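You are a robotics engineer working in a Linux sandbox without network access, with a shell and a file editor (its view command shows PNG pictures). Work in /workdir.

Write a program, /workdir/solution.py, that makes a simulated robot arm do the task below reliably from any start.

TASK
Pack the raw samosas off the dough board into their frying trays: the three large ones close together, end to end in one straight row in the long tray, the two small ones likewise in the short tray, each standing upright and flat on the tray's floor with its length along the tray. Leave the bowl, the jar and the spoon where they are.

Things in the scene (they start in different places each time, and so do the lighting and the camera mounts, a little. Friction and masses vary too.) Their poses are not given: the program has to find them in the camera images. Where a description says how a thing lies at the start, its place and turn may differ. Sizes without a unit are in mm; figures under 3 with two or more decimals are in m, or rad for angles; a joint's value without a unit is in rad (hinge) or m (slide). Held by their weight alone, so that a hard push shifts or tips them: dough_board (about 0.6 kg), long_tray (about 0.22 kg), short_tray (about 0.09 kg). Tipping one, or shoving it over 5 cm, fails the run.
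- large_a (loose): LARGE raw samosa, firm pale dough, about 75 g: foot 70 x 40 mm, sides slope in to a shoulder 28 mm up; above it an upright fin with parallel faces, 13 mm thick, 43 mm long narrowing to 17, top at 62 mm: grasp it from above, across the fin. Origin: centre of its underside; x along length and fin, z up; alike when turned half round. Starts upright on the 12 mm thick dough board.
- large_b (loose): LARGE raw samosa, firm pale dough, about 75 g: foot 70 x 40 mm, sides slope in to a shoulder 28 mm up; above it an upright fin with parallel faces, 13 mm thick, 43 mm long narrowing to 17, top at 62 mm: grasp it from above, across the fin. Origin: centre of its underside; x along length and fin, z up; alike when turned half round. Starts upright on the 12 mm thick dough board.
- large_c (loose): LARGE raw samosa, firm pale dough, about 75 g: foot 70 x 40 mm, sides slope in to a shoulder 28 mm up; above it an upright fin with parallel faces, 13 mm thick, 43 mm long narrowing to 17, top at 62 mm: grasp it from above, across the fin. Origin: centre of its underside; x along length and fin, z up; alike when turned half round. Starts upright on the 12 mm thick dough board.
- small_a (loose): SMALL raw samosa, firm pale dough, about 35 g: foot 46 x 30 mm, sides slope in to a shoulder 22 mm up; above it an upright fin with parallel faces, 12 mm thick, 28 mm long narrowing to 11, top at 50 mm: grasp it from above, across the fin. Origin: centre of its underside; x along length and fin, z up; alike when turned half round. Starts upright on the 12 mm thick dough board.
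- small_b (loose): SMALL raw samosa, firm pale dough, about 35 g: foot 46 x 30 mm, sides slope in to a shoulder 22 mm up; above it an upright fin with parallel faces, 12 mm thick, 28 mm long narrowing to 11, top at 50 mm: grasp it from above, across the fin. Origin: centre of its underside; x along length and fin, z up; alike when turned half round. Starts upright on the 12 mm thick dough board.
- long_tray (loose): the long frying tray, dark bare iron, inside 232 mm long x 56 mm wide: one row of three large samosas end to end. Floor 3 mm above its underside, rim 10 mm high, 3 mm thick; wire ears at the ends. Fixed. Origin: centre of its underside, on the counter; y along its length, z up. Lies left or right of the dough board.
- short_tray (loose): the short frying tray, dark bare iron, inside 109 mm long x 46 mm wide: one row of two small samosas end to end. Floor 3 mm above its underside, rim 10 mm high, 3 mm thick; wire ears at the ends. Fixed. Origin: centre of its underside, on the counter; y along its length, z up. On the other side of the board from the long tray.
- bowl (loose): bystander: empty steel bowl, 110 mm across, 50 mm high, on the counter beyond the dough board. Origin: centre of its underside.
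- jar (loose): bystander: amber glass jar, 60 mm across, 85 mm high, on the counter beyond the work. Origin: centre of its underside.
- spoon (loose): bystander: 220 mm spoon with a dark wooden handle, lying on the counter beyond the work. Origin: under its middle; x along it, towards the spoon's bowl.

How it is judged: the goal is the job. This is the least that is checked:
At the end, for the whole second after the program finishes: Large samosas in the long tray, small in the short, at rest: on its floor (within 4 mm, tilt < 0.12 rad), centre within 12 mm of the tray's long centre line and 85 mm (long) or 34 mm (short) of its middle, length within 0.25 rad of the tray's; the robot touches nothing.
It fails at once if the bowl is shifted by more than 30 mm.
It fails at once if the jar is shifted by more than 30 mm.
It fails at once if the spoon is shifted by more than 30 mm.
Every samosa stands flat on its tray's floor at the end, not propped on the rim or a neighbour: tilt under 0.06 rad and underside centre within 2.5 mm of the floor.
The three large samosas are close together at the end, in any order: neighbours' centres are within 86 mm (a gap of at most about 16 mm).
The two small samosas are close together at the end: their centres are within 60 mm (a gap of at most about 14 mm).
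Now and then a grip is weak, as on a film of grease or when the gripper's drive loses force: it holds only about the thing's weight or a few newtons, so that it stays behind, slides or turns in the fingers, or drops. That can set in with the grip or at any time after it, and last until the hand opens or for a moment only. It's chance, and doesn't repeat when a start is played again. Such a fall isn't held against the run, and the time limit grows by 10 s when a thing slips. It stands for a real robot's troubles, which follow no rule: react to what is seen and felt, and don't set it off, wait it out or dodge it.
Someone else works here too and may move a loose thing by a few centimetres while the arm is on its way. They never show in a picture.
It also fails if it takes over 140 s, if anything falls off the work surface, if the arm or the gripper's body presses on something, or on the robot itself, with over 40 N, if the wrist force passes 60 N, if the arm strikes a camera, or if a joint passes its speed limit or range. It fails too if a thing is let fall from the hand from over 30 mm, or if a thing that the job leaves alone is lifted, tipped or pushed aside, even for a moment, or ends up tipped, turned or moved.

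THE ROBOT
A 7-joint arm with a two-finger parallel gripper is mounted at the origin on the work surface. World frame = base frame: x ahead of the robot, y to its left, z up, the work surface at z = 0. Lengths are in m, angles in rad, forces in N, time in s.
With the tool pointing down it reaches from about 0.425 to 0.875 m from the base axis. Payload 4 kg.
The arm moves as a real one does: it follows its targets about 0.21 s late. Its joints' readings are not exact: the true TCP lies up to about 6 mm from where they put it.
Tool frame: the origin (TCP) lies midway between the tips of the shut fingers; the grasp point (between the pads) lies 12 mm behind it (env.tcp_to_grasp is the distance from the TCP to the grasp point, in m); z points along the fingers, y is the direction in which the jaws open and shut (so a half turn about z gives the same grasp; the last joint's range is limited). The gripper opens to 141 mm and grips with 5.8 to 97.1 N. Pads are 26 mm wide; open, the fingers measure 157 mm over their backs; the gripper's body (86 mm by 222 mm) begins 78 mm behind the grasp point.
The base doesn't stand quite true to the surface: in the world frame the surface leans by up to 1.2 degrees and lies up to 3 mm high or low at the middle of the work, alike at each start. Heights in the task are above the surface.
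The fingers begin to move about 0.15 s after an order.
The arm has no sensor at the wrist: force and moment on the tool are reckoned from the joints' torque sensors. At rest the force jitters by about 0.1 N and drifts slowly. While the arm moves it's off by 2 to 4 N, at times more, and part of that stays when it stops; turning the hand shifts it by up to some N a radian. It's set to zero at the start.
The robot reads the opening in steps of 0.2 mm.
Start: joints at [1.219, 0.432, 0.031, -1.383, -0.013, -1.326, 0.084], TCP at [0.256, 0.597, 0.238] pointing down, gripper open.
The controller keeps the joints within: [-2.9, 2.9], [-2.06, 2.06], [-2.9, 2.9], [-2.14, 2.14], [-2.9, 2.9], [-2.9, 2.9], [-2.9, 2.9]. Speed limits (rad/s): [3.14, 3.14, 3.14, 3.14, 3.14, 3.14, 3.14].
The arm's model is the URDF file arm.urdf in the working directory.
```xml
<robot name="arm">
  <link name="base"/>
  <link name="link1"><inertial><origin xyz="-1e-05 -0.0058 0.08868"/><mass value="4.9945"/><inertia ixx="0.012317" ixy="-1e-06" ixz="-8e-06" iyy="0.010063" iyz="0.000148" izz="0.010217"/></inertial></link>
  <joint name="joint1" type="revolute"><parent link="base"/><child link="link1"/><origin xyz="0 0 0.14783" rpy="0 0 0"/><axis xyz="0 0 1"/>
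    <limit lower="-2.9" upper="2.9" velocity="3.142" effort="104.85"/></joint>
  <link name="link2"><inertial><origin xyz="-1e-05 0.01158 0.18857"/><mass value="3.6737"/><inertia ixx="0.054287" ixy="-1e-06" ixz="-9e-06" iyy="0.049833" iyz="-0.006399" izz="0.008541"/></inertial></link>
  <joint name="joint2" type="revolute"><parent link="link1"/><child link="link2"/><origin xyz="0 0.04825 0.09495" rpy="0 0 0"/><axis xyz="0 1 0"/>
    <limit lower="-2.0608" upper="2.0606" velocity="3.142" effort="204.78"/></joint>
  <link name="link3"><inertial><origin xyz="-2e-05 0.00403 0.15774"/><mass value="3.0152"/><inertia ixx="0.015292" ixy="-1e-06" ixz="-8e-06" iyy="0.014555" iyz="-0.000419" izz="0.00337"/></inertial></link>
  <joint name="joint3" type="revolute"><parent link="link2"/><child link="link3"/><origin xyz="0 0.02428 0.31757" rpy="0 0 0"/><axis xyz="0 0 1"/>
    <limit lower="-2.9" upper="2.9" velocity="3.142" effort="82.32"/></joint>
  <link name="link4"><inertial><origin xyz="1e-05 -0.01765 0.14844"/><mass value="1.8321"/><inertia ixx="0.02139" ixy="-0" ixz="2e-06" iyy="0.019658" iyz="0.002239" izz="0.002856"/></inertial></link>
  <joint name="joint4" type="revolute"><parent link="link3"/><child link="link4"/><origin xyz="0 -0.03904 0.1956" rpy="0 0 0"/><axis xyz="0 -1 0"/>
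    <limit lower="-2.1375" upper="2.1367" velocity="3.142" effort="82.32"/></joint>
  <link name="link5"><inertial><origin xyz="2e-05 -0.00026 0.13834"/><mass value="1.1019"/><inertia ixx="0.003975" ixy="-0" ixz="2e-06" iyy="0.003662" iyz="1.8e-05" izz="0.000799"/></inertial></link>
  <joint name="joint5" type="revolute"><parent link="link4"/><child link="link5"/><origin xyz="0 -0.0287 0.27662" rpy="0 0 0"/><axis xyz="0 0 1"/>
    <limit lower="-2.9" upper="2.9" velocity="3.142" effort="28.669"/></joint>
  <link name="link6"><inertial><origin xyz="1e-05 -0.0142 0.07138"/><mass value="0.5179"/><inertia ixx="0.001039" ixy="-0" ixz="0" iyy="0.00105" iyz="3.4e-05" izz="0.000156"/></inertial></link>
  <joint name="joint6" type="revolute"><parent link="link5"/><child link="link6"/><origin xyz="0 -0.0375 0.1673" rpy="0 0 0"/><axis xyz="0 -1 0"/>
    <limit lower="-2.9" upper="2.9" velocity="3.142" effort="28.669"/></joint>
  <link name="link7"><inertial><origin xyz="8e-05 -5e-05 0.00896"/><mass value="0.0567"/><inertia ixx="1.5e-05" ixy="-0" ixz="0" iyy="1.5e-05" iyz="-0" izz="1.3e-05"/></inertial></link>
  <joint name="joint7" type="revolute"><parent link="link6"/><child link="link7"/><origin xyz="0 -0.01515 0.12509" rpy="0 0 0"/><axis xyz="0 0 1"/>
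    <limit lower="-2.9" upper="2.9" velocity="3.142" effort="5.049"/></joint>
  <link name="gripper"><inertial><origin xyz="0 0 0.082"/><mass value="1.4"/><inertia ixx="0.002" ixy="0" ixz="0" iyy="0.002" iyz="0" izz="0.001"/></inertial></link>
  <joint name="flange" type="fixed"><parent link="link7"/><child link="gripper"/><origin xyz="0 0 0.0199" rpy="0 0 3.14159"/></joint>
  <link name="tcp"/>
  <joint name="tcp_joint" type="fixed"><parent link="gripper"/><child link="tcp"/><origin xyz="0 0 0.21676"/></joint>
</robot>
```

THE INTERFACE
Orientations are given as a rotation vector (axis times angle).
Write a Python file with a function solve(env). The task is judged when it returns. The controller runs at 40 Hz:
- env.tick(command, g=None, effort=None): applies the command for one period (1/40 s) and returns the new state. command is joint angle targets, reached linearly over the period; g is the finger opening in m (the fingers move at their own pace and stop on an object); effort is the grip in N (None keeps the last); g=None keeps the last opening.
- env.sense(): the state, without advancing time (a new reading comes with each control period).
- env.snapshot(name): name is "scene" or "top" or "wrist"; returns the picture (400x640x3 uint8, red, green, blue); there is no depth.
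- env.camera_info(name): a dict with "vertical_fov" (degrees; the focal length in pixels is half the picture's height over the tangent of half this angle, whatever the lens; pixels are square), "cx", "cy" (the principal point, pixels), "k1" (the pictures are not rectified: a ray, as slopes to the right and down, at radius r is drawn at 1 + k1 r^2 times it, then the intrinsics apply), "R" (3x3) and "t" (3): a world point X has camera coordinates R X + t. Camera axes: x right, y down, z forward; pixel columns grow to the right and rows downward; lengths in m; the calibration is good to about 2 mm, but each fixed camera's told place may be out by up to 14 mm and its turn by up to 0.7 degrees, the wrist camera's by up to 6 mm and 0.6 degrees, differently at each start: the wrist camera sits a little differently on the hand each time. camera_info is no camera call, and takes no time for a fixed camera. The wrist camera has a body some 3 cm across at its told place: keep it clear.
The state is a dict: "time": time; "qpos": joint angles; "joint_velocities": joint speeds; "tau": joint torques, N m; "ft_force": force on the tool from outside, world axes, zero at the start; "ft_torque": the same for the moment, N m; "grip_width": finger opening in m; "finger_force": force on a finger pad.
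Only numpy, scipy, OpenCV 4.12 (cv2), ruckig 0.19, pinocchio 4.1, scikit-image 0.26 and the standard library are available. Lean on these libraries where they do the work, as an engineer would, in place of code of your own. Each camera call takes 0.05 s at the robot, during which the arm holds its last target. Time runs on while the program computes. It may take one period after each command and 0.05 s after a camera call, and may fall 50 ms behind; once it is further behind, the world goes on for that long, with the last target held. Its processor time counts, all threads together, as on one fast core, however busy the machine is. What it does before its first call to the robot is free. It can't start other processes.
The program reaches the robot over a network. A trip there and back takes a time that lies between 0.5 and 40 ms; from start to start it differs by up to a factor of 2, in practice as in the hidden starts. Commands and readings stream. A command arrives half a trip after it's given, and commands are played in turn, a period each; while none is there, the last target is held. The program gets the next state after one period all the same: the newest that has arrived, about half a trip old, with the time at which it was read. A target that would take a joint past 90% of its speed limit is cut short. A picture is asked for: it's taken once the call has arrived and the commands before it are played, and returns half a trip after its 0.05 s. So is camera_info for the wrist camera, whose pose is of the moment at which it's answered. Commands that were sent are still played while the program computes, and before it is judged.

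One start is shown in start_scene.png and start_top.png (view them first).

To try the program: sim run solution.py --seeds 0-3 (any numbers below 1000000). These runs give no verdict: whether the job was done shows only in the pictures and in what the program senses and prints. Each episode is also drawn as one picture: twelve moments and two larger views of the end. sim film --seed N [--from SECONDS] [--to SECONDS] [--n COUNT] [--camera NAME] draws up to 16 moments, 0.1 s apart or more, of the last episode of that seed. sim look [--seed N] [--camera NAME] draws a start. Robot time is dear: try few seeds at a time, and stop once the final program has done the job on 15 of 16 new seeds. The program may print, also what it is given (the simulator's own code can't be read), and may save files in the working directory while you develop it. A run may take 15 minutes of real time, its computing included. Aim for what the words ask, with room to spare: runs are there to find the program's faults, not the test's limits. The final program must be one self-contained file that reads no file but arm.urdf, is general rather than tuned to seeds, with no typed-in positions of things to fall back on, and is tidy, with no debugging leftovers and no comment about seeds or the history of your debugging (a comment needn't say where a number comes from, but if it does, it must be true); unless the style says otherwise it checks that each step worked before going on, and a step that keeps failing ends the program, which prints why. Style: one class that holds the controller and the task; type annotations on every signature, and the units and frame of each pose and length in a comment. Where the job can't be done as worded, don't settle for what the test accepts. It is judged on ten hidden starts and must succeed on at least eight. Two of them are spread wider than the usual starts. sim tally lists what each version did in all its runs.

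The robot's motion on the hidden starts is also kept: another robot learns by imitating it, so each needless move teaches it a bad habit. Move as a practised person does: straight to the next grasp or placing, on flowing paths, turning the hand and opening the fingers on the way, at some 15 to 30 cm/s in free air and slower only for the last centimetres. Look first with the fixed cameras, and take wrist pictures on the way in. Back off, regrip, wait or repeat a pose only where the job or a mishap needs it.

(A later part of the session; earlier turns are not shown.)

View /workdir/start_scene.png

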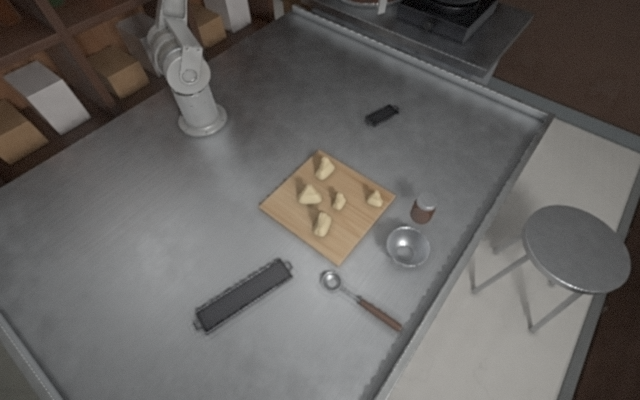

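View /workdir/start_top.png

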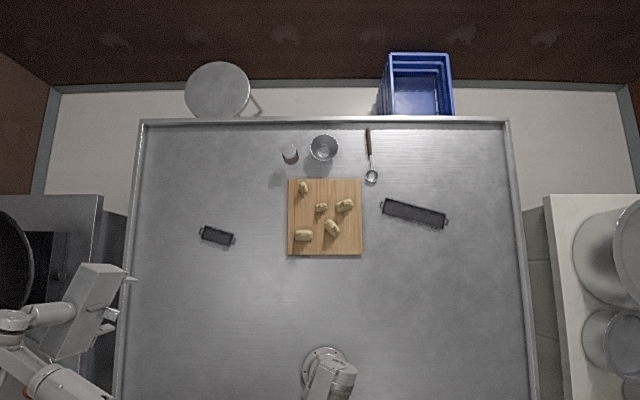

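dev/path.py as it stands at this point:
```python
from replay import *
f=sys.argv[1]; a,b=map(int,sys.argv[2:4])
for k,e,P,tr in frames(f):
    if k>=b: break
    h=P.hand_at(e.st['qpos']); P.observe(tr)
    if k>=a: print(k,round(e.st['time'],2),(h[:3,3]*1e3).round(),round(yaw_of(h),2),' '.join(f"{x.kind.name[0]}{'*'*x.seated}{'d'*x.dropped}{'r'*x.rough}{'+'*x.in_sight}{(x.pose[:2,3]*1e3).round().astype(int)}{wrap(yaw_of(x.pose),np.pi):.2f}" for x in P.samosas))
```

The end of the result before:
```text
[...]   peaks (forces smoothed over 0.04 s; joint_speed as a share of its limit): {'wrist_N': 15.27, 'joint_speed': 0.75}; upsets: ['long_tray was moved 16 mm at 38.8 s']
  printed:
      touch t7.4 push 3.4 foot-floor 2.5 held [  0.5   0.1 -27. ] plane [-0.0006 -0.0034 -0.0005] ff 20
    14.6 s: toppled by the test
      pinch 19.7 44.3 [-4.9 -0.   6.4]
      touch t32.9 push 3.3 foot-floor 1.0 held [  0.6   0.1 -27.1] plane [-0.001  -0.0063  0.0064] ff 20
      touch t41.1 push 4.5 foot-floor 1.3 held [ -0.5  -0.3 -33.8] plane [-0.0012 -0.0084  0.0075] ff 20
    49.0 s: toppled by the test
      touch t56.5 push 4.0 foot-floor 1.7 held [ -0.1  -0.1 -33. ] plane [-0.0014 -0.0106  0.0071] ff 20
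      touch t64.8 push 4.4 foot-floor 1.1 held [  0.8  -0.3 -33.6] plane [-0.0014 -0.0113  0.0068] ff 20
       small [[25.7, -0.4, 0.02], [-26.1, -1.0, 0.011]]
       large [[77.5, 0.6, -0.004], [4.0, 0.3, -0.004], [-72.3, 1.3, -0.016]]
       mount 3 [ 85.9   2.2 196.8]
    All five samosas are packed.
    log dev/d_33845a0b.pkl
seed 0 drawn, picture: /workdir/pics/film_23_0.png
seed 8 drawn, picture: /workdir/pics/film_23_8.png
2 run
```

```bash
cd /workdir; sim film --seed 8 --from 17 --to 28 --n 16 --camera scene; python3 dev/path.py dev/d_96375f89.pkl 19 40;  python3 dev/replay.py dev/d_96375f89.pkl 20 40; ls -t pics | head -1
```

View /workdir/dev/m.png

View /workdir/pics/film_23_0.png

```text
picture: /workdir/pics/part_0_8.png
19 24.8 [526. -65. 136.] 0.13 l+[641 -59]1.37 l+[537 -90]-0.01 l+[573  17]1.00 s*[426 383]-1.46 s*[432 331]-1.47
20 25.19 [541. -90. 104.] 0.02 l+[641 -59]1.37 l+[536 -89]-0.01 l+[573  17]1.01 s*[426 383]-1.46 s*[432 331]-1.47
21 27.6 [ 551. -216.  134.] -0.72 l+[638 -52]1.38 l[573  17]1.01 s*[426 383]-1.46 s*[432 331]-1.47
22 28.47 [ 563. -380.  132.] -1.56 l[638 -52]1.38 l[573  17]1.01 s*[426 383]-1.46 s*[432 331]-1.47
23 28.88 [ 570. -370.   97.] -1.63 l[638 -52]1.38 l[573  17]1.01 s*[426 383]-1.46 s*[432 331]-1.47
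24 30.5 [ 566. -369.   39.] -1.63 l[638 -52]1.38 l[573  17]1.01 s*[426 383]-1.46 s*[432 331]-1.47 l+[ 570 -372]1.51
25 32.32 [632. -78. 133.] -1.74 l+[643 -58]1.37 l[573  17]1.01 s*[426 383]-1.46 s*[432 331]-1.47 l*[ 570 -372]1.51
26 32.81 [640. -52.  94.] -1.77 l+[643 -58]1.37 l+[575  17]0.96 s*[426 383]-1.46 s*[432 331]-1.47 l*[ 570 -372]1.51
27 38.62 [703. -52. 133.] -1.62 l+[573  16]1.01 s*[426 383]-1.46 s*[432 331]-1.47 l*[ 570 -372]1.51 ld[765 -33]-1.46
28 39.19 [745. -37. 131.] -1.52 l+[573  17]1.01 s*[426 383]-1.46 s*[432 331]-1.47 l*[ 570 -372]1.51
29 40.63 [604.   9. 130.] -2.02 l+[576  17]1.00 s*[426 383]-1.46 s*[432 331]-1.47 l*[ 570 -372]1.51
30 41.17 [573.  17.  94.] -2.13 l+[576  17]1.01 s*[426 383]-1.46 s*[432 331]-1.47 l*[ 570 -372]1.51
31 43.74 [ 575. -130.  135.] -1.89 s*[426 383]-1.46 s*[432 331]-1.47 l*[ 572 -372]1.51
32 44.31 [ 574. -268.  133.] -1.73 s*[426 383]-1.46 s*[432 331]-1.47 l*+[ 571 -373]1.51
33 44.73 [ 578. -299.   99.] -1.65 s*[426 383]-1.46 s*[432 331]-1.47 l*+[ 570 -373]1.51
34 46.34 [ 572. -295.   39.] -1.64 s*[426 383]-1.46 s*[432 331]-1.47 l*+[ 571 -374]1.51 l+[ 577 -296]1.50
35 48.15 [ 673. -126.  136.] -1.01 s*[426 383]-1.46 s*[432 331]-1.47 l*[ 571 -374]1.51 l*[ 577 -296]1.50 ldr[741  -9]-0.57
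36 48.64 [730. -25. 136.] -0.64 s*[426 383]-1.46 s*[432 331]-1.47 l*[ 571 -374]1.51 l*[ 577 -296]1.50 ld+[717  -6]1.54
37 49.96 [726.  -8.  83.] -1.39 s*[426 383]-1.46 s*[432 331]-1.47 l*[ 571 -374]1.51 l*[ 577 -296]1.50 ld[717  -6]1.54
38 50.62 [720.  -7.  88.] -1.6 s*[426 383]-1.46 s*[432 331]-1.47 l*[ 571 -374]1.51 l*[ 577 -296]1.50 ld[717  -6]1.54
39 51.29 [721.  -7.  88.] -1.6 s*[426 383]-1.46 s*[432 331]-1.47 l*[ 571 -374]1.51 l*[ 577 -296]1.50 ld[717  -6]1.54
part_0_8.png
```

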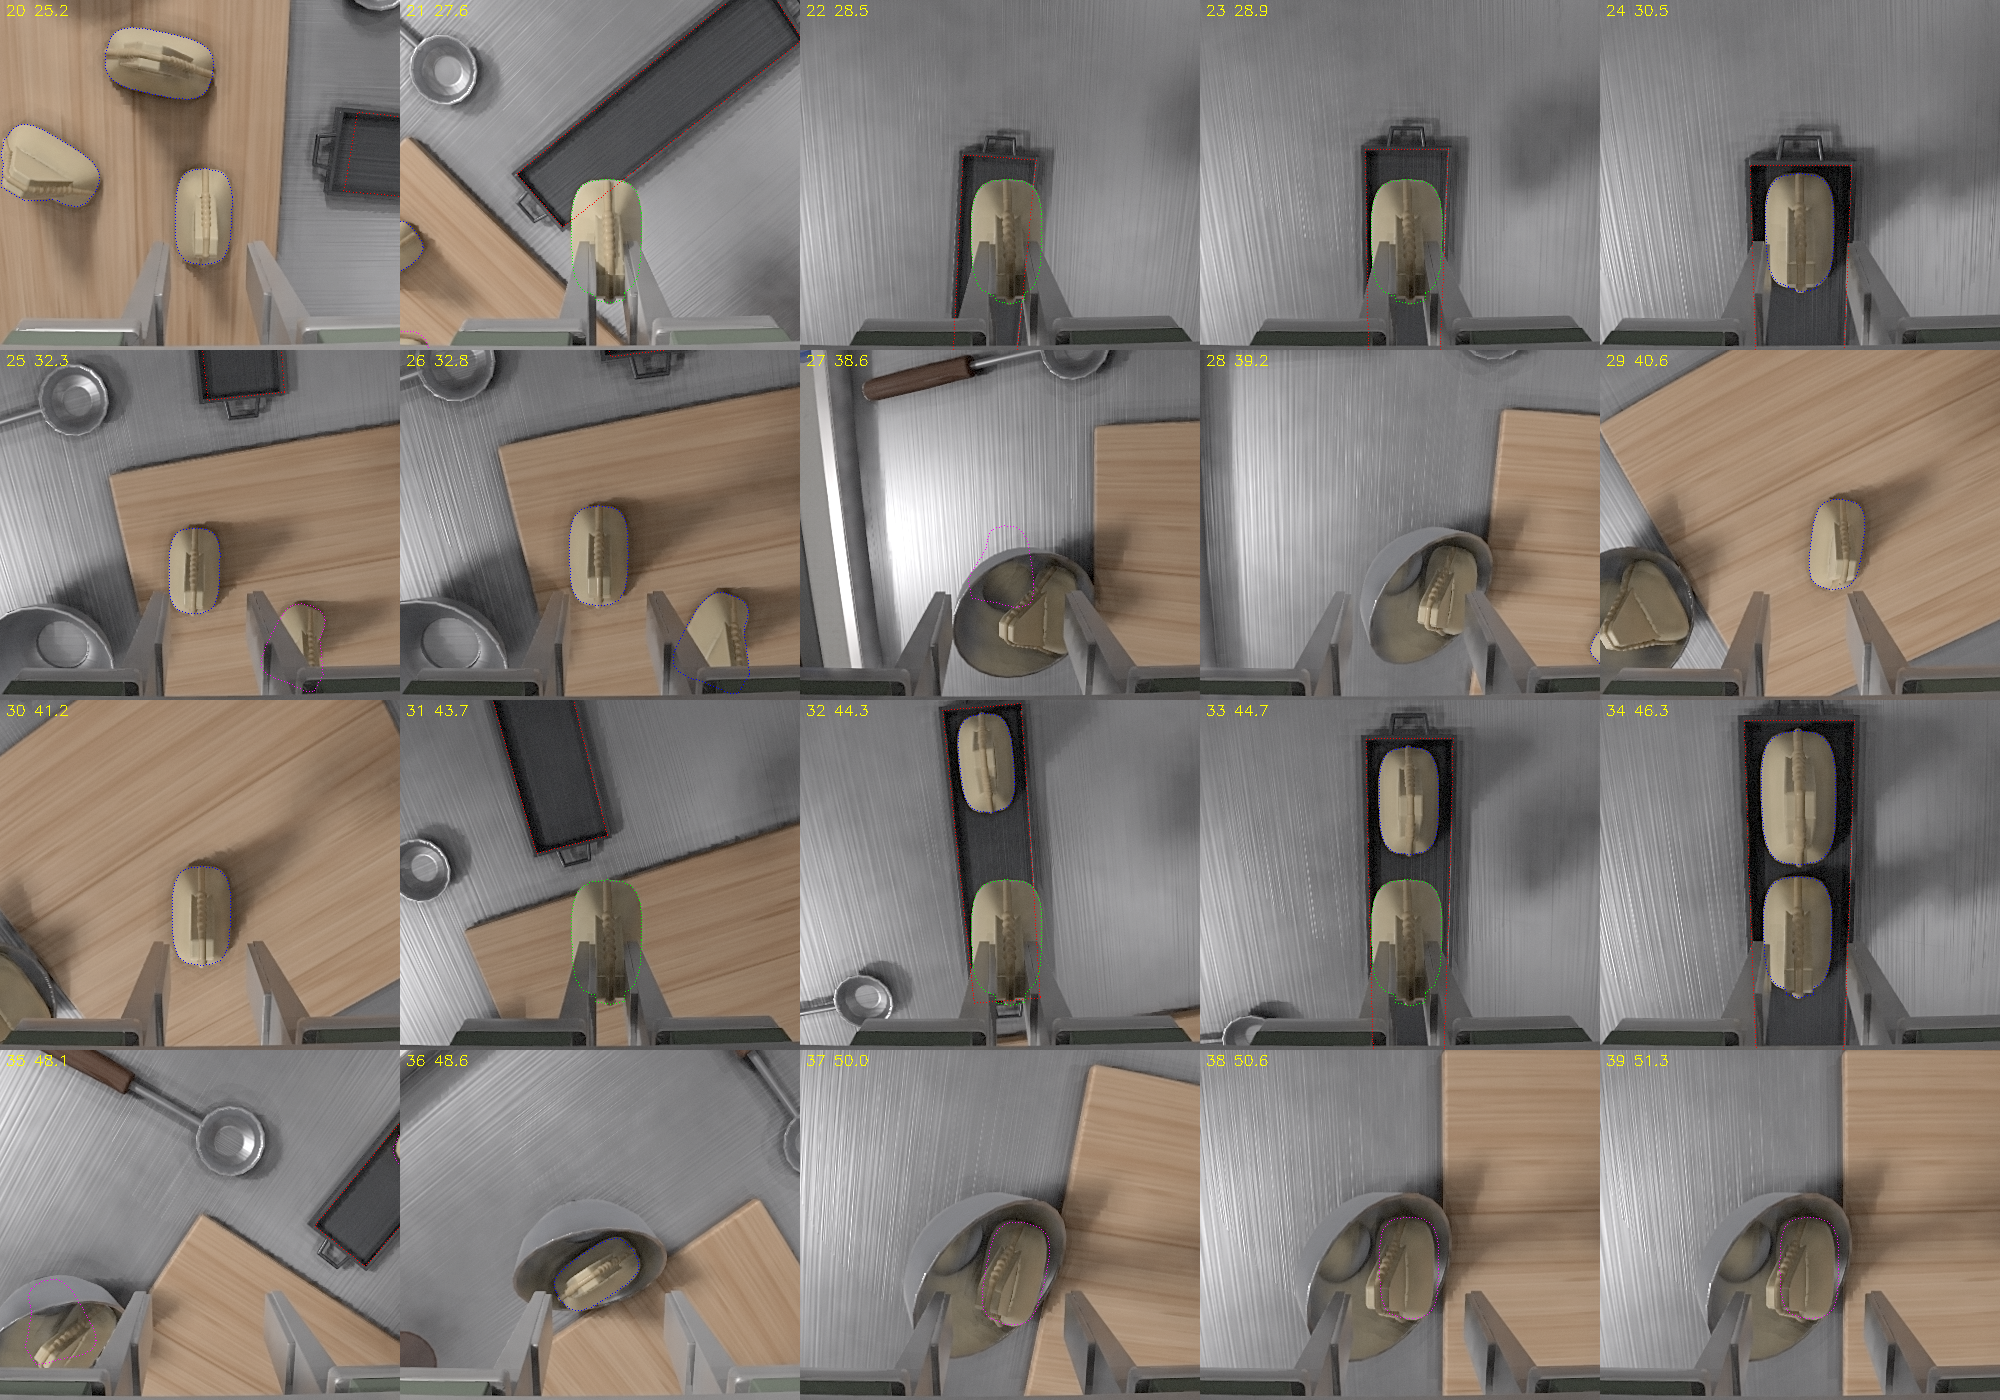

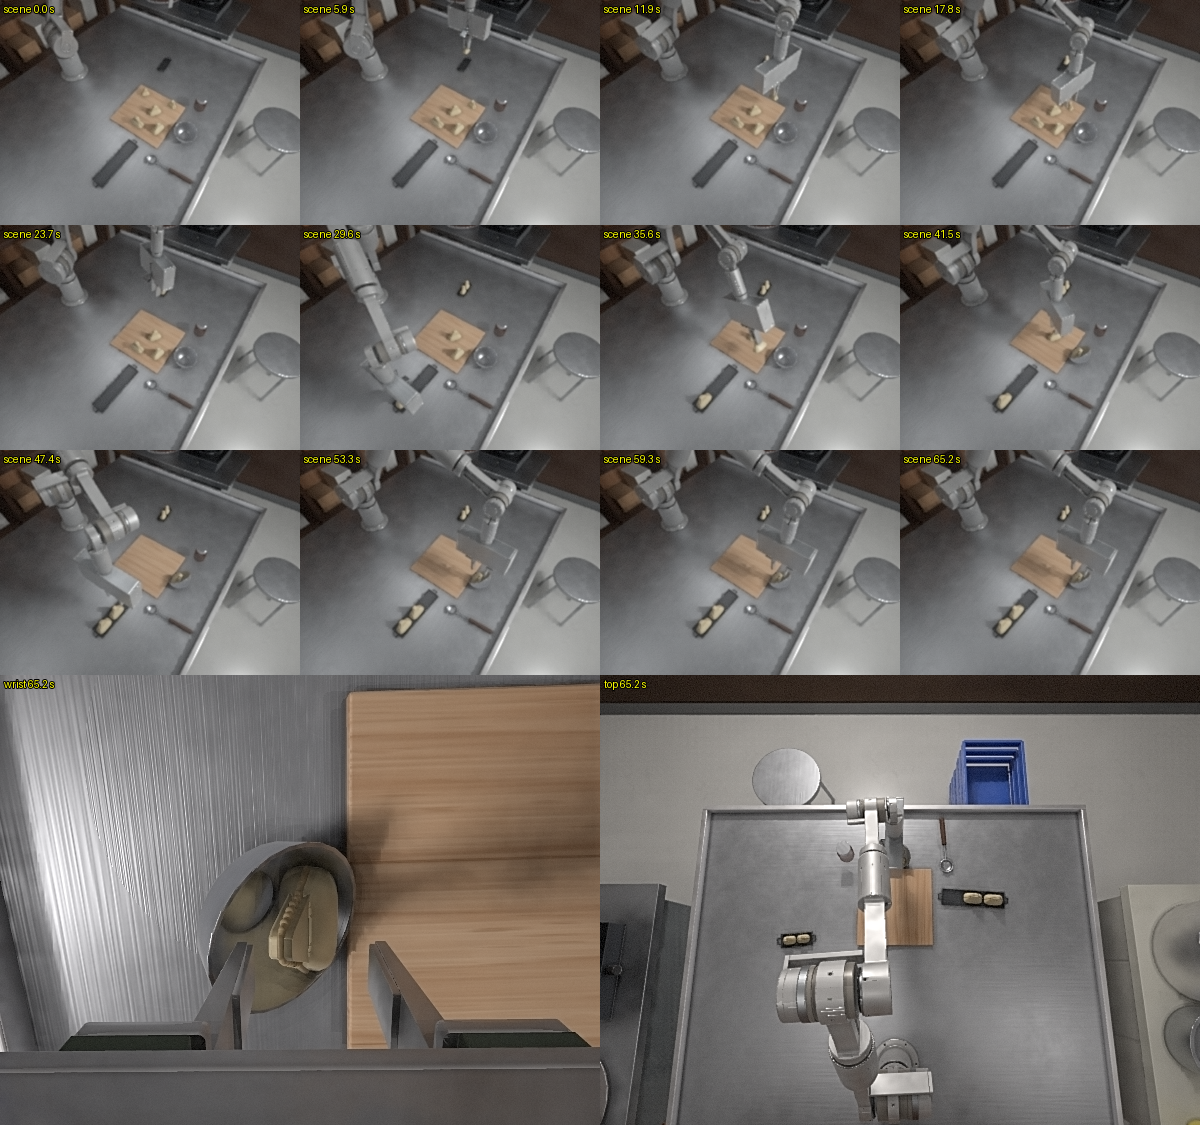

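```bash
cd /workdir && wc solution.py && cat -n solution.py | sed -n 1,420p
```

```bash
cd /workdir && cat -n solution.py | sed -n 420,800p
```

```bash
cd /workdir && cat -n solution.py | sed -n '800,$p'; cat run.py; cat drop.py
```

```text
 1186  8077 65106 solution.py
     1	"""Pack five raw samosas from the dough board into their two frying trays.
     2	
     3	The top camera gives a rough map. Wrist pictures taken on the way in refine it, by fitting the
     4	outlines of the known shapes. Each samosa is gripped by its fin, set down by touch and checked.
     5	
     6	Lengths are in m, angles in rad, forces in N and times in s, unless a comment says otherwise.
     7	A pose is a 4x4 matrix. Frames:
     8	  world   the robot's base: x ahead, y left, z up.
     9	  hand    the tool frame turned half round its x axis: origin at the TCP, x towards the wrist
    10	          camera, y along the jaws' travel, z up the fingers.
    11	  samosa  origin at the centre of its underside, x along its length, z up.
    12	  tray    origin at the centre of its underside, x along its length away from the board, z up.
    13	  camera  x right, y down, z forward.
    14	"""
    15	from __future__ import annotations
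    16	
    17	from collections import deque
    18	from functools import partial
    19	from itertools import product
    20	from types import SimpleNamespace as Record
    21	from typing import Any, Callable, Sequence
    22	
    23	import cv2
    24	import numpy as np
    25	import pinocchio as pin
    26	from ruckig import InputParameter, OutputParameter, Ruckig, RuckigError, Synchronization
    27	
    28	Array = np.ndarray
    29	Edges = Callable[[Array], tuple[Array, Array, float]]  # world pose -> as from outline()
    30	Measure = Callable[[Array, Array, int], tuple[Array, Array]]  # pixels, normals, reach -> as from find_edges()
    31	
    32	MM = 1e-3
    33	PERIOD = 1 / 40
    34	JOINT_LIMITS = np.array([2.9, 2.06, 2.9, 2.14, 2.9, 2.9, 2.9]) - 0.02  # rad, with a margin
    35	JOINT_SPEED = 2.6  # rad/s, the most that is commanded
    36	TOOL_TO_HAND = np.diag([1.0, -1.0, -1.0, 1.0])
    37	
    38	BOARD_TOP = 12 * MM  # m above the counter
    39	TRAY_FLOOR = 3 * MM  # m above the counter
    40	RIM = 10 * MM  # m above the counter
    41	CRUISE = 135 * MM  # m, TCP above the counter: a carried samosa clears the jar
    42	GATE = 45 * MM  # m above the goal: the hand goes lower only when it is lined up
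    43	OPENING = 38 * MM  # m between the pads, to pass over a fin
    44	WIDE_OPENING = 56 * MM  # m, for a samosa that may stand tilted
    45	GRIP = 20.0  # N
    46	TRAVEL_SPEED = 0.26  # m/s, level
    47	LIFT_SPEED = 0.2  # m/s
    48	DESCENT_SPEED = 0.11  # m/s
    49	TOUCH_SPEED = 0.02  # m/s, feeling for the floor
    50	TOUCH_FORCE = 2.2  # N
    51	BUMP_FORCE = 15.0  # N
    52	ON_ITS_SIDE = 1.77  # rad, roll of a samosa that lies on the edges of its foot and fin
    53	PINCH_LEAN = 0.38  # rad, the hand's lean towards the fin of a lying samosa as it takes it
    54	RELEASE_LEAN = 1.02  # rad, its lean the other way as it stands it up
    55	MAX_STAND_UPS = 3  # in a row
    56	MAX_MISHAPS = 5  # in a row
    57	MAP_CELL = 3 * MM  # m per cell of the map made from a fixed camera
    58	MAP_CORNER = np.array([0.28, -0.66])  # m, world xy: the map covers the arm's reach
    59	MAP_SIZE = (200, 440)  # cells along world x and y
    60	COLOUR_MIX = np.array([[-1, 2, -1], [1, 0, -1], [1 / 3] * 3], np.float32)  # RGB to green, yellow, brightness
    61	SHRINK = 4  # pixels per cell in the coarse search
    62	
    63	
    64	# ---------------------------------------------------------------------------------- geometry
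    65	
    66	def make_pose(position: Sequence[float], yaw: float = 0.0, pitch: float = 0.0, roll: float = 0.0) -> Array:
    67	    """Pose from a position (m) and z-y-x Euler angles (rad), in the frame they are given in."""
    68	    pose = np.eye(4)
    69	    pose[:3, :3] = pin.rpy.rpyToMatrix(float(roll), float(pitch), float(yaw))
    70	    pose[:3, 3] = position
    71	    return pose
    72	
    73	
    74	def nudge(pose: Array, step: Array) -> Array:
    75	    """The pose after a step (m x 3, rad x 3) in its own frame."""
    76	    return pose @ pin.SE3(pin.exp3(step[3:]), step[:3]).homogeneous
    77	
    78	
    79	def transform(pose: Array, points: Array) -> Array:
    80	    """Points (m) given in the pose's own frame, in its parent frame."""
    81	    return points @ pose[:3, :3].T + pose[:3, 3]
    82	
    83	
    84	def yaw_of(pose: Array) -> float:
    85	    """Heading (rad) of the pose's x axis in its parent frame."""
    86	    return float(np.arctan2(pose[1, 0], pose[0, 0]))
    87	
    88	
    89	def wrap(angle: float, turn: float = 2 * np.pi) -> float:
    90	    """The equal of the angle (rad), modulo a turn, that is nearest to zero."""
    91	    return (angle + turn / 2) % turn - turn / 2
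    92	
    93	
    94	def distance(a: Array, b: Array) -> float:
    95	    """Level distance (m) between two world poses."""
    96	    return float(np.linalg.norm(a[:2, 3] - b[:2, 3]))
    97	
    98	
    99	def is_lying(pose: Array) -> bool:
   100	    """Whether a samosa at a world pose has fallen over."""
   101	    return bool(pose[2, 2] < 0.6)
   102	
   103	
   104	def box(xs: Sequence[float], ys: Sequence[float], zs: Sequence[float]) -> Array:
   105	    """All corners with these coordinates: mm in, m out, in one frame."""
   106	    return MM * np.array([(x, y, z) for x in xs for y in ys for z in zs], float)
   107	
   108	
   109	def ring(length: float, width: float, z: float) -> Array:
   110	    """A samosa's rounded cross-section: mm in, m out, samosa frame."""
   111	    angle = np.linspace(0, 2 * np.pi, 24, endpoint=False)
   112	    unit = np.c_[np.cos(angle), np.sin(angle)]
   113	    rounded = np.sign(unit) * abs(unit) ** 0.6 * [length / 2, width / 2]
   114	    return MM * np.c_[rounded, np.full(len(angle), z)]
   115	
   116	
   117	def make_kind(name: str, count: int, foot: tuple[float, float], shoulder: float,
   118	              fin: tuple[float, float, float], top: float, inside: tuple[float, float]) -> Record:
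   119	    """One size of samosa and its tray: mm in, m out; convex parts in the samosa and tray frames."""
   120	    (length, width), (root, tip, thick) = foot, fin
   121	    body = np.vstack([ring(length, width, 2.4), ring(length - 2, width - 2, 0), ring(root + 3, thick + 3, shoulder),
   122	                      box([-length / 2 - 0.7, length / 2 + 0.7], [0], [3])])
   123	    blade = np.vstack([box([-root / 2, root / 2], [-thick / 2, thick / 2], [shoulder]),
   124	                       box([1 - tip / 2, tip / 2 - 1], [-thick / 2, thick / 2], [top - 3]),
   125	                       box([-root / 2 - 1.5, root / 2 + 1.5], [0], [shoulder]), box([-tip / 2, tip / 2], [0], [top - 2])])
   126	    return Record(name=name, count=count, length=length * MM, width=width * MM, thick=thick * MM, top=top * MM,
   127	                  grasp=(shoulder + 6) * MM, parts=[body, blade], inside=MM * np.array(inside),
   128	                  rim=box(*np.outer(inside, [-0.5, 0.5]), [RIM / MM]))
   129	
   130	
   131	def make_thing(kind: Record, pose: Array, rough: bool = False) -> Record:
   132	    """A samosa or a tray at a world pose. Rough: only a fixed camera has seen it. In sight: found
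   133	    in the last wrist picture. Seated: packed in its tray. Dropped: it may stand askew."""
   134	    return Record(kind=kind, pose=pose, rough=rough, in_sight=False, seated=False, dropped=False)
   135	
   136	
   137	# How far a samosa's pose may be from a guess: m x 3 and rad x 3, samosa frame.
   138	STANDING = (10 * MM, 10 * MM, 5 * MM, 1e-3, 1e-3, 0.3)
   139	ASKEW = (10 * MM, 10 * MM, 5 * MM, 0.15, 0.15, 0.3)
   140	LYING = (10 * MM, 5 * MM, 10 * MM, 0.06, 0.3, 0.06)
   141	HELD = (2 * MM, MM, 3 * MM, 1e-3, 0.03, 0.02)
   142	SLIPPED = (4 * MM, MM, 8 * MM, 1e-3, 0.15, 0.02)
   143	
   144	LARGE = make_kind("large", 3, (70, 40), 28, (43, 17, 13), 62, (232, 56))
   145	SMALL = make_kind("small", 2, (46, 30), 22, (28, 11, 12), 50, (109, 46))
   146	
   147	# The left finger as the wrist camera sees it: m, hand frame, y counted from the pad's face.
   148	FINGER_PARTS = [np.vstack([box([-13, 13], [0, 8], [0]), box([-13, 13], [0, 14.5], [90])]),
   149	                box([-26, 26], [-1, 38], [90, 120])]
   150	FINGER_EDGES = MM * np.array([
   151	    [(12.6, 7.9, 0), (12.0, 12.6, 65)],  # back of the finger
   152	    [(12.6, 3.5, 0), (12.6, 7.5, 0)],  # tip
   153	    [(13, 0, 2.4), (-13, 0, 2.4)],  # pad, lower edge
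   154	    [(-13, 0, 2.4), (-13, 0, 40)],  # pad, far edge
   155	    [(12.5, 0, 54.3), (-2, 0, 54.2)],  # pad, upper edge
   156	    [(24.9, 7, 98.8), (24.9, 36, 98.8)],  # green carriage, lower edge
   157	    [(24.9, 36.8, 99), (24.9, 37.1, 103.5)],  # green carriage, outer edge
   158	])
   159	CARRIAGE_CORNER = MM * np.array([24.9, 36.7, 98.8])
   160	GRIPPER_BODY = box([-43, 43], np.linspace(-70, 70, 9), [132])  # m, hand frame
   161	
   162	
   163	def both_fingers(points: Array, opening: float) -> list[Array]:
   164	    """Points of the left finger as those of the left and the right one (m, hand frame)."""
   165	    left = points + [0, opening / 2, 0]
   166	    return [left, left * [1, -1, 1]]
   167	
   168	
   169	# ------------------------------------------------------------------------------------ vision
   170	# A view holds a picture, its camera's world pose, and its lens (focal and centre in pixels).
   171	
   172	def project(view: Record, points: Array) -> Array:
   173	    """Pixels at which world points (m) are drawn."""
   174	    local = (points - view.pose[:3, 3]) @ view.pose[:3, :3]
   175	    slope = np.clip(local[..., :2] / np.maximum(local[..., 2:], 0.02), -1.2, 1.2)
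   176	    return view.centre + view.focal * slope * (1 + view.k1 * (slope ** 2).sum(-1, keepdims=True))
   177	
   178	
   179	def back_project(view: Record, pixel: Array, z: float) -> Array:
   180	    """World point (m) at world height z (m) that is drawn at a pixel."""
   181	    drawn = slope = (pixel - view.centre) / view.focal
   182	    for _ in range(5):
   183	        slope = drawn / (1 + view.k1 * min(slope @ slope, 1.5))
   184	    ray = view.pose[:3, :3] @ np.append(slope, 1.0)
   185	    return view.pose[:3, 3] + ray * (z - view.pose[2, 3]) / ray[2]
   186	
   187	
   188	def paint(shape: tuple[int, ...], parts: Sequence[Array]) -> Array:
   189	    """Mask of the convex hulls of some sets of pixels."""
   190	    mask = np.zeros(shape[:2], np.uint8)
   191	    for pixels in parts:
   192	        cv2.fillConvexPoly(mask, cv2.convexHull(np.round(16 * pixels).astype(np.int32)), 1, shift=4)
   193	    return mask
   194	
   195	
   196	def silhouette(view: Record, parts: Sequence[Array], pose: Array) -> Array:
   197	    """Mask of a shape at a world pose."""
   198	    return paint(view.image.shape, [project(view, transform(pose, part)) for part in parts])
   199	
   200	
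   201	def grow(mask: Array, pixels: int) -> Array:
   202	    """The mask, wider by some pixels all round."""
   203	    return cv2.dilate(mask, np.ones((2 * pixels + 1,) * 2, np.uint8))
   204	
   205	
   206	def lookup(mask: Array, pixels: Array, outside: int) -> Array:
   207	    """Whether the mask is set at some pixels, with a given value beyond its border."""
   208	    return cv2.remap(mask, pixels[None].astype(np.float32), None, cv2.INTER_NEAREST, borderValue=outside)[0] > 0
   209	
   210	
   211	def split_colours(view: Record) -> None:
   212	    """Add to a view its brightness, its smoothed colour channels and a mask of warm colour."""
   213	    green, yellow, view.light = cv2.split(cv2.transform(view.image.astype(np.float32), COLOUR_MIX))
   214	    view.green, view.yellow = (cv2.GaussianBlur(channel, (5, 5), 1.0) for channel in (green, yellow))
   215	    view.soft_light = cv2.GaussianBlur(view.light, (9, 9), 1.8)
   216	    view.warm = (view.yellow > 0.16 * view.soft_light + 4).astype(np.uint8) & (1 - view.hidden)
   217	
   218	
   219	def learn_colours(view: Record, region: Array) -> Record:
   220	    """How green steel, wood and dough are, from a masked region of a view that takes in the board."""
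   221	    green, yellow, light = (channel[::3, ::3][region[::3, ::3] > 0] for channel in (view.green, view.yellow, view.soft_light))
   222	    green, warm = green / (light + 1), yellow > 0.28 * light + 4
   223	    if warm.sum() < 200:
   224	        return Record(steel=0.0, wood=0.02, dough=0.1, support=0)
   225	    wood, dough = np.percentile(green[warm], [45, 97])
   226	    return Record(steel=float(np.percentile(green[~warm], 50)) if warm.mean() < 0.95 else 0.0, wood=float(wood),
   227	                  dough=float(np.clip(dough, wood + 0.06, wood + 0.12)), support=int(warm.sum()))
   228	
   229	
   230	def mark_dough(view: Record, colours: Record) -> None:
   231	    """Add to a view a signal that is zero on steel and wood, in light or shade, and about equal
   232	    to the brightness on dough; and a mask of dough, which includes all of any warm patch that is largely dough."""
   233	    woody = np.clip(view.yellow / 0.33, 0, view.soft_light)
   234	    plain = colours.steel * (view.soft_light - woody) + colours.wood * woody
   235	    view.signal = (view.green - plain) / (colours.dough - colours.wood)
   236	    view.dough = view.warm & (view.signal > 0.45 * view.soft_light + 2)
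   237	    count, labels, stats, _ = cv2.connectedComponentsWithStats(view.warm)
   238	    off_board = np.bincount(labels[view.dough > 0], minlength=count) > 0.4 * stats[:, cv2.CC_STAT_AREA]
   239	    view.dough |= off_board[labels]
   240	
   241	
   242	def darkness(light: Array, span: int) -> Array:
   243	    """Brightness as a share of that of the surroundings, for patches narrower than a span (pixels)."""
   244	    around = cv2.morphologyEx(cv2.blur(light, (3, 3)), cv2.MORPH_CLOSE, np.ones((span, span), np.uint8))
   245	    return light / (around + 1)
   246	
   247	
   248	def shrink(image: Array) -> Array:
   249	    """The image at the coarse search's scale."""
   250	    return cv2.resize(image.astype(np.float32), None, fx=1 / SHRINK, fy=1 / SHRINK, interpolation=cv2.INTER_AREA)
   251	
   252	
   253	def search(view: Record, evidence: Array, parts: Sequence[Array], poses: Sequence[Array],
   254	           reach: int) -> Array:
   255	    """Slide a shape by up to reach cells from each of some world poses. Returns the world pose at
   256	    which it covers the most evidence; short slides win ties."""
   257	    offsets = np.arange(-reach, reach + 1)
   258	    toll = 0.25 * np.hypot(*np.meshgrid(offsets, offsets))
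   259	    best = (-np.inf, poses[0], np.zeros(2))
   260	    for pose in poses:
   261	        cells = [(project(view, transform(pose, part)) + 0.5) / SHRINK - 0.5 for part in parts]
   262	        low = np.floor(np.vstack(cells).min(0))
   263	        size = (np.vstack(cells).max(0) - low).astype(int) + 2
   264	        template = paint(tuple(size[::-1]), [part - low for part in cells]).astype(np.float32)
   265	        window = cv2.warpAffine(evidence, np.c_[np.eye(2), reach - low], tuple(size + 2 * reach), flags=cv2.INTER_NEAREST)
   266	        _, score, _, cell = cv2.minMaxLoc(cv2.matchTemplate(window, template, cv2.TM_CCORR) - toll)
   267	        if score > best[0]:
   268	            best = (score, pose, SHRINK * (np.array(cell) - reach))
   269	    _, pose, shift = best
   270	    found = pose.copy()
   271	    found[:3, 3] = back_project(view, project(view, pose[:3, 3]) + shift, pose[2, 3])
   272	    return found
   273	
   274	
   275	def sample_edges(view: Record, pose: Array, starts: Array, ends: Array) -> tuple[Array, Array]:
   276	    """Points 3 pixels apart on a shape's edges (m, its own frame), and their normals in the picture."""
   277	    span = project(view, transform(pose, ends)) - project(view, transform(pose, starts))
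   278	    length = np.linalg.norm(span, axis=1) + 1e-9
   279	    total = np.cumsum(length)
   280	    along = np.arange(0.0, total[-1], 3.0)
   281	    edge = np.searchsorted(total, along)
   282	    points = ends[edge] - ((total[edge] - along) / length[edge])[:, None] * (ends - starts)[edge]
   283	    return points, (span[:, ::-1] * [1, -1] / length[:, None])[edge]
   284	
   285	
   286	def outline(view: Record, parts: Sequence[Array], hidden: Array, pose: Array) -> tuple[Array, Array, float]:
   287	    """The visible points (m, own frame) on the outline of a shape at a world pose, their outward
   288	    normals in the picture, and the share of the outline they make up."""
   289	    hulls, samples = [], []
   290	    for part in parts:
   291	        pixels = project(view, transform(pose, part))
   292	        order = cv2.convexHull(pixels.astype(np.float32), returnPoints=False).ravel()
   293	        hulls.append(pixels[order])
   294	        samples.append(sample_edges(view, pose, part[order], part[np.roll(order, -1)]))
   295	    owner = np.repeat(np.arange(len(parts)), [len(points) for points, _ in samples])
   296	    points, normals = (np.vstack(column) for column in zip(*samples))
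   297	    pixels = project(view, transform(pose, points))
   298	    outer = np.ones(len(points), bool)
   299	    for index, hull in enumerate(hulls):
   300	        outward = (np.roll(hull, -1, axis=0) - hull)[:, ::-1] * [1, -1]
   301	        outer &= (owner == index) | (pixels @ outward.T > (hull * outward).sum(1)).any(1)
   302	    seen = outer & ~lookup(hidden, pixels, 1) & ~lookup(hidden, pixels + 3 * normals, 1)
   303	    return points[seen], normals[seen], seen.sum() / max(outer.sum(), 1)
   304	
   305	
   306	def find_edges(image: Array, pixels: Array, normals: Array, reach: int) -> tuple[Array, Array]:
   307	    """Along each normal: the offset (pixels) and size of the steepest fall of a one-channel
   308	    image, or of the steepest change of a colour image."""
   309	    steps = np.arange(-reach - 2, reach + 3)
   310	    grid = (pixels[:, None] + steps[:, None] * normals[:, None]).astype(np.float32)
   311	    profile = cv2.remap(image, grid, None, cv2.INTER_LINEAR, borderMode=cv2.BORDER_REPLICATE).astype(np.float32)
   312	    fall = profile[:, :-2] - profile[:, 2:]
   313	    if fall.ndim == 3:
   314	        fall = np.linalg.norm(fall, axis=2)
   315	    best = 1 + np.argmax(fall[:, 1:-1] * np.exp(-0.3 * (steps[2:-2] / reach) ** 2), axis=1)
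   316	    before, peak, after = (fall[np.arange(len(best)), best + k] for k in (-1, 0, 1))
   317	    return steps[best + 1] + np.clip((after - before) / np.maximum(4 * peak - 2 * (before + after), 1e-6), -1, 1), peak
   318	
   319	
   320	def fit(view: Record, edges: Edges, measure: Measure, guess: Array, spread: Sequence[float],
   321	        reaches: Sequence[int], contrast: float) -> Record:
   322	    """Pull a shape's edges onto those measured in the picture, from a world pose that is good to
   323	    spread (m x 3, rad x 3, own frame). Returns the world pose, its spread, the share of the edges
   324	    in sight, and the share of those that agree with the picture."""
   325	    prior = np.diag(1 / np.square(spread))
   326	    step = np.zeros(6)
   327	    for reach in reaches:
   328	        pose = nudge(guess, step)
   329	        points, normals, seen = edges(pose)
   330	        if len(points) < 12:
   331	            return Record(pose=guess, spread=np.array(spread), seen=0.0, agree=0.0)
   332	        moves = np.concatenate([np.zeros((1, len(points), 3)), np.repeat(np.eye(3)[:, None], len(points), 1),
   333	                                np.cross(np.eye(3)[:, None], points)])
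   334	        pixels = project(view, transform(pose, points + 1e-5 * moves))
   335	        slopes = ((pixels[1:] - pixels[0]) * normals).sum(2).T / 1e-5
   336	        offsets, strength = measure(pixels[0], normals, reach)
   337	        misfit = offsets / 2
   338	        for _ in range(3):
   339	            weight = 0.25 * (strength > contrast) / (1 + (misfit / (0.25 * reach)) ** 2)
   340	            information = slopes.T * weight @ slopes + prior
   341	            change = np.linalg.solve(information, slopes.T @ (weight * offsets) - prior @ step)
   342	            misfit = offsets - slopes @ change
   343	        step += change
   344	    return Record(pose=nudge(guess, step), spread=np.sqrt(np.diag(np.linalg.inv(information))), seen=seen,
   345	                  agree=float(np.mean((abs(misfit) < 1.6) & (strength > contrast))))
   346	
   347	
   348	def fit_samosa(view: Record, kind: Record, guess: Array, spread: Sequence[float], hidden: Array) -> Record:
   349	    """Fit a samosa's outline near a world pose: by the dough signal against wood, else by yellowness."""
   350	    def measure(pixels: Array, normals: Array, reach: int) -> tuple[Array, Array]:
   351	        on_wood = lookup(view.warm, pixels + (reach + 3) * normals, 0)
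   352	        offsets, strength = find_edges(view.yellow, pixels, normals, reach)
   353	        return tuple(np.where(on_wood, find_edges(view.signal, pixels, normals, reach), (offsets, 3 * strength)))
   354	
   355	    return fit(view, partial(outline, view, kind.parts, hidden), measure, guess, spread, (10, 6, 3, 3), 8.0)
   356	
   357	
   358	def rim_slopes(view: Record, light: Array, hidden: Array, pose: Array, half: Array) -> Array:
   359	    """Map of the rim's plane around a tray's world pose, in 1 mm cells, rows along the tray,
   360	    reaching half (mm x 2) to either side. It holds the brightness's slopes, squashed to +-1."""
   361	    size, nodes = 2 * half + 1, half // 2
   362	    axes = [(np.arange(count) + 0.5) * cells / count - cells / 2 for cells, count in zip(size, nodes)]
   363	    points = box(*axes, [RIM / MM]).reshape(*nodes, 3)
   364	    pixels = cv2.resize(project(view, transform(pose, points)).astype(np.float32), tuple(size[::-1]))
   365	    flat = cv2.remap(light, pixels, None, cv2.INTER_LINEAR)
   366	    clear = 1 - grow(cv2.remap(hidden, pixels, None, cv2.INTER_NEAREST, borderValue=1), 2)
   367	    return np.dstack([clear * np.tanh(0.7 * cv2.Sobel(flat, cv2.CV_32F, dx, 1 - dx)) for dx in (0, 1)])
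   368	
   369	
   370	def tray_pattern(kind: Record, half: Array) -> Array:
   371	    """What a tray's rim and ears look like in such a map (half in mm): weights for the slopes
   372	    along and across it, and for the size of those along it, whose sign a glint can reverse."""
   373	    x, y = np.meshgrid(*(np.arange(-cells, cells + 1) for cells in half), indexing="ij")
   374	    past_end, past_side = abs(x) - kind.inside[0] / 2 / MM, abs(y) - kind.inside[1] / 2 / MM
   375	    ear = abs(y) < 10
   376	    rim = np.where(ear, 0.4, past_side < 0)
   377	    ends = (rim * np.interp(past_end, [-8, -5, -4, -2, 0, 1, 2], [0, -0.5, -0.5, 0, 0.9, 0.6, 0])
   378	            + ear * np.interp(past_end, [12, 13, 17, 18], [0, -0.5, 0.5, 0]))
   379	    sides = (past_end < 0) * np.interp(past_side, [-8, -6, -2, -1, 0, 1, 2, 3, 4], [0, -0.2, -0.2, 0, 1, 0, 0, 0.4, 0])
   380	    busy = (rim * np.interp(past_end, [-15, -14, -7, -5, -2, 0, 2, 3, 5], [0, -0.12, -0.12, 0, 0, 0.6, 0.3, 0.4, 0])
   381	            + ear * np.interp(past_end, [6, 7, 12, 13, 17, 18], [0, -0.15, -0.15, 0.4, 0.4, 0]))
   382	    return np.dstack([np.sign(x) * ends, np.sign(y) * sides, busy]).astype(np.float32)
   383	
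   384	
   385	def fit_tray(view: Record, kind: Record, guess: Array) -> Record | None:
   386	    """Find a tray within some centimetres of a world pose. Shadows blur its outline, so this goes
   387	    by the whole pattern of rim and ears, and last by the edge where the dark wall meets the rim."""
   388	    hidden = view.hidden | grow(view.warm, 3)
   389	    light = np.log(view.light + 8)
   390	    half, reach = np.ceil(kind.inside / 2 / MM).astype(int) + [18, 5], 60  # mm
   391	    across = rim_slopes(view, light, hidden, guess, half + reach)[::2, :, 1]
   392	    rows, columns = np.nonzero(abs(across) > 0.5)
   393	    turns = np.linspace(-0.4, 0.4, 81)
   394	    sharpness = [np.square(np.bincount((columns - 2 * rows * np.tan(turn) + 200).astype(int), across[rows, columns])).sum()
   395	                 for turn in turns]
   396	    guess = guess @ make_pose([0, 0, 0], turns[np.argmax(sharpness)])
   397	
   398	    slopes = rim_slopes(view, light, hidden, guess, half + reach)
   399	    scores = cv2.matchTemplate(np.dstack([slopes, abs(slopes[..., 0])]), tray_pattern(kind, half), cv2.TM_CCORR)
   400	    shifts = np.arange(-reach, reach + 1)  # mm
   401	    toll = 0.3 * np.hypot(*np.meshgrid(shifts, shifts)) + np.clip(6 * abs(shifts[:, None]) - 12, 0, 20)
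   402	    _, score, _, (column, row) = cv2.minMaxLoc(scores - toll)
   403	    guess = guess @ make_pose(MM * np.array([shifts[row], shifts[column], 0]))
   404	    found = fit(view, partial(outline, view, [kind.rim], hidden), partial(find_edges, -light), guess,
   405	                [MM, MM, 2 * MM, 1e-3, 1e-3, 0.02], (2, 2), 0.1)
   406	    return found if score > 90 and found.agree > 0.55 and found.seen > 0.15 else None
   407	
   408	
   409	def fit_hand(view: Record, hand: Array, opening: float) -> Record | None:
   410	    """Where the picture shows the hand, whose world pose would be this if the camera sat as assumed."""
   411	    grey = np.median(view.image[-25:, ::8], axis=(0, 1)) + 1  # the gripper's body
   412	    red, green, blue = cv2.split(cv2.blur(view.image.astype(np.float32), (5, 3)) / grey.astype(np.float32))
   413	    patches = green > 1.05 * np.maximum(red, blue) + 0.005
   414	    patches[:280] = False
   415	    _, labels, stats, _ = cv2.connectedComponentsWithStats(patches.astype(np.uint8))
   416	    largest = sorted(1 + np.argsort(-stats[1:, cv2.CC_STAT_AREA])[:2], key=lambda label: stats[label, 0])
   417	    if len(largest) < 2:
   418	        return None
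   419	    corners = []
   420	    for label, side in zip(largest, (1, -1)):
```

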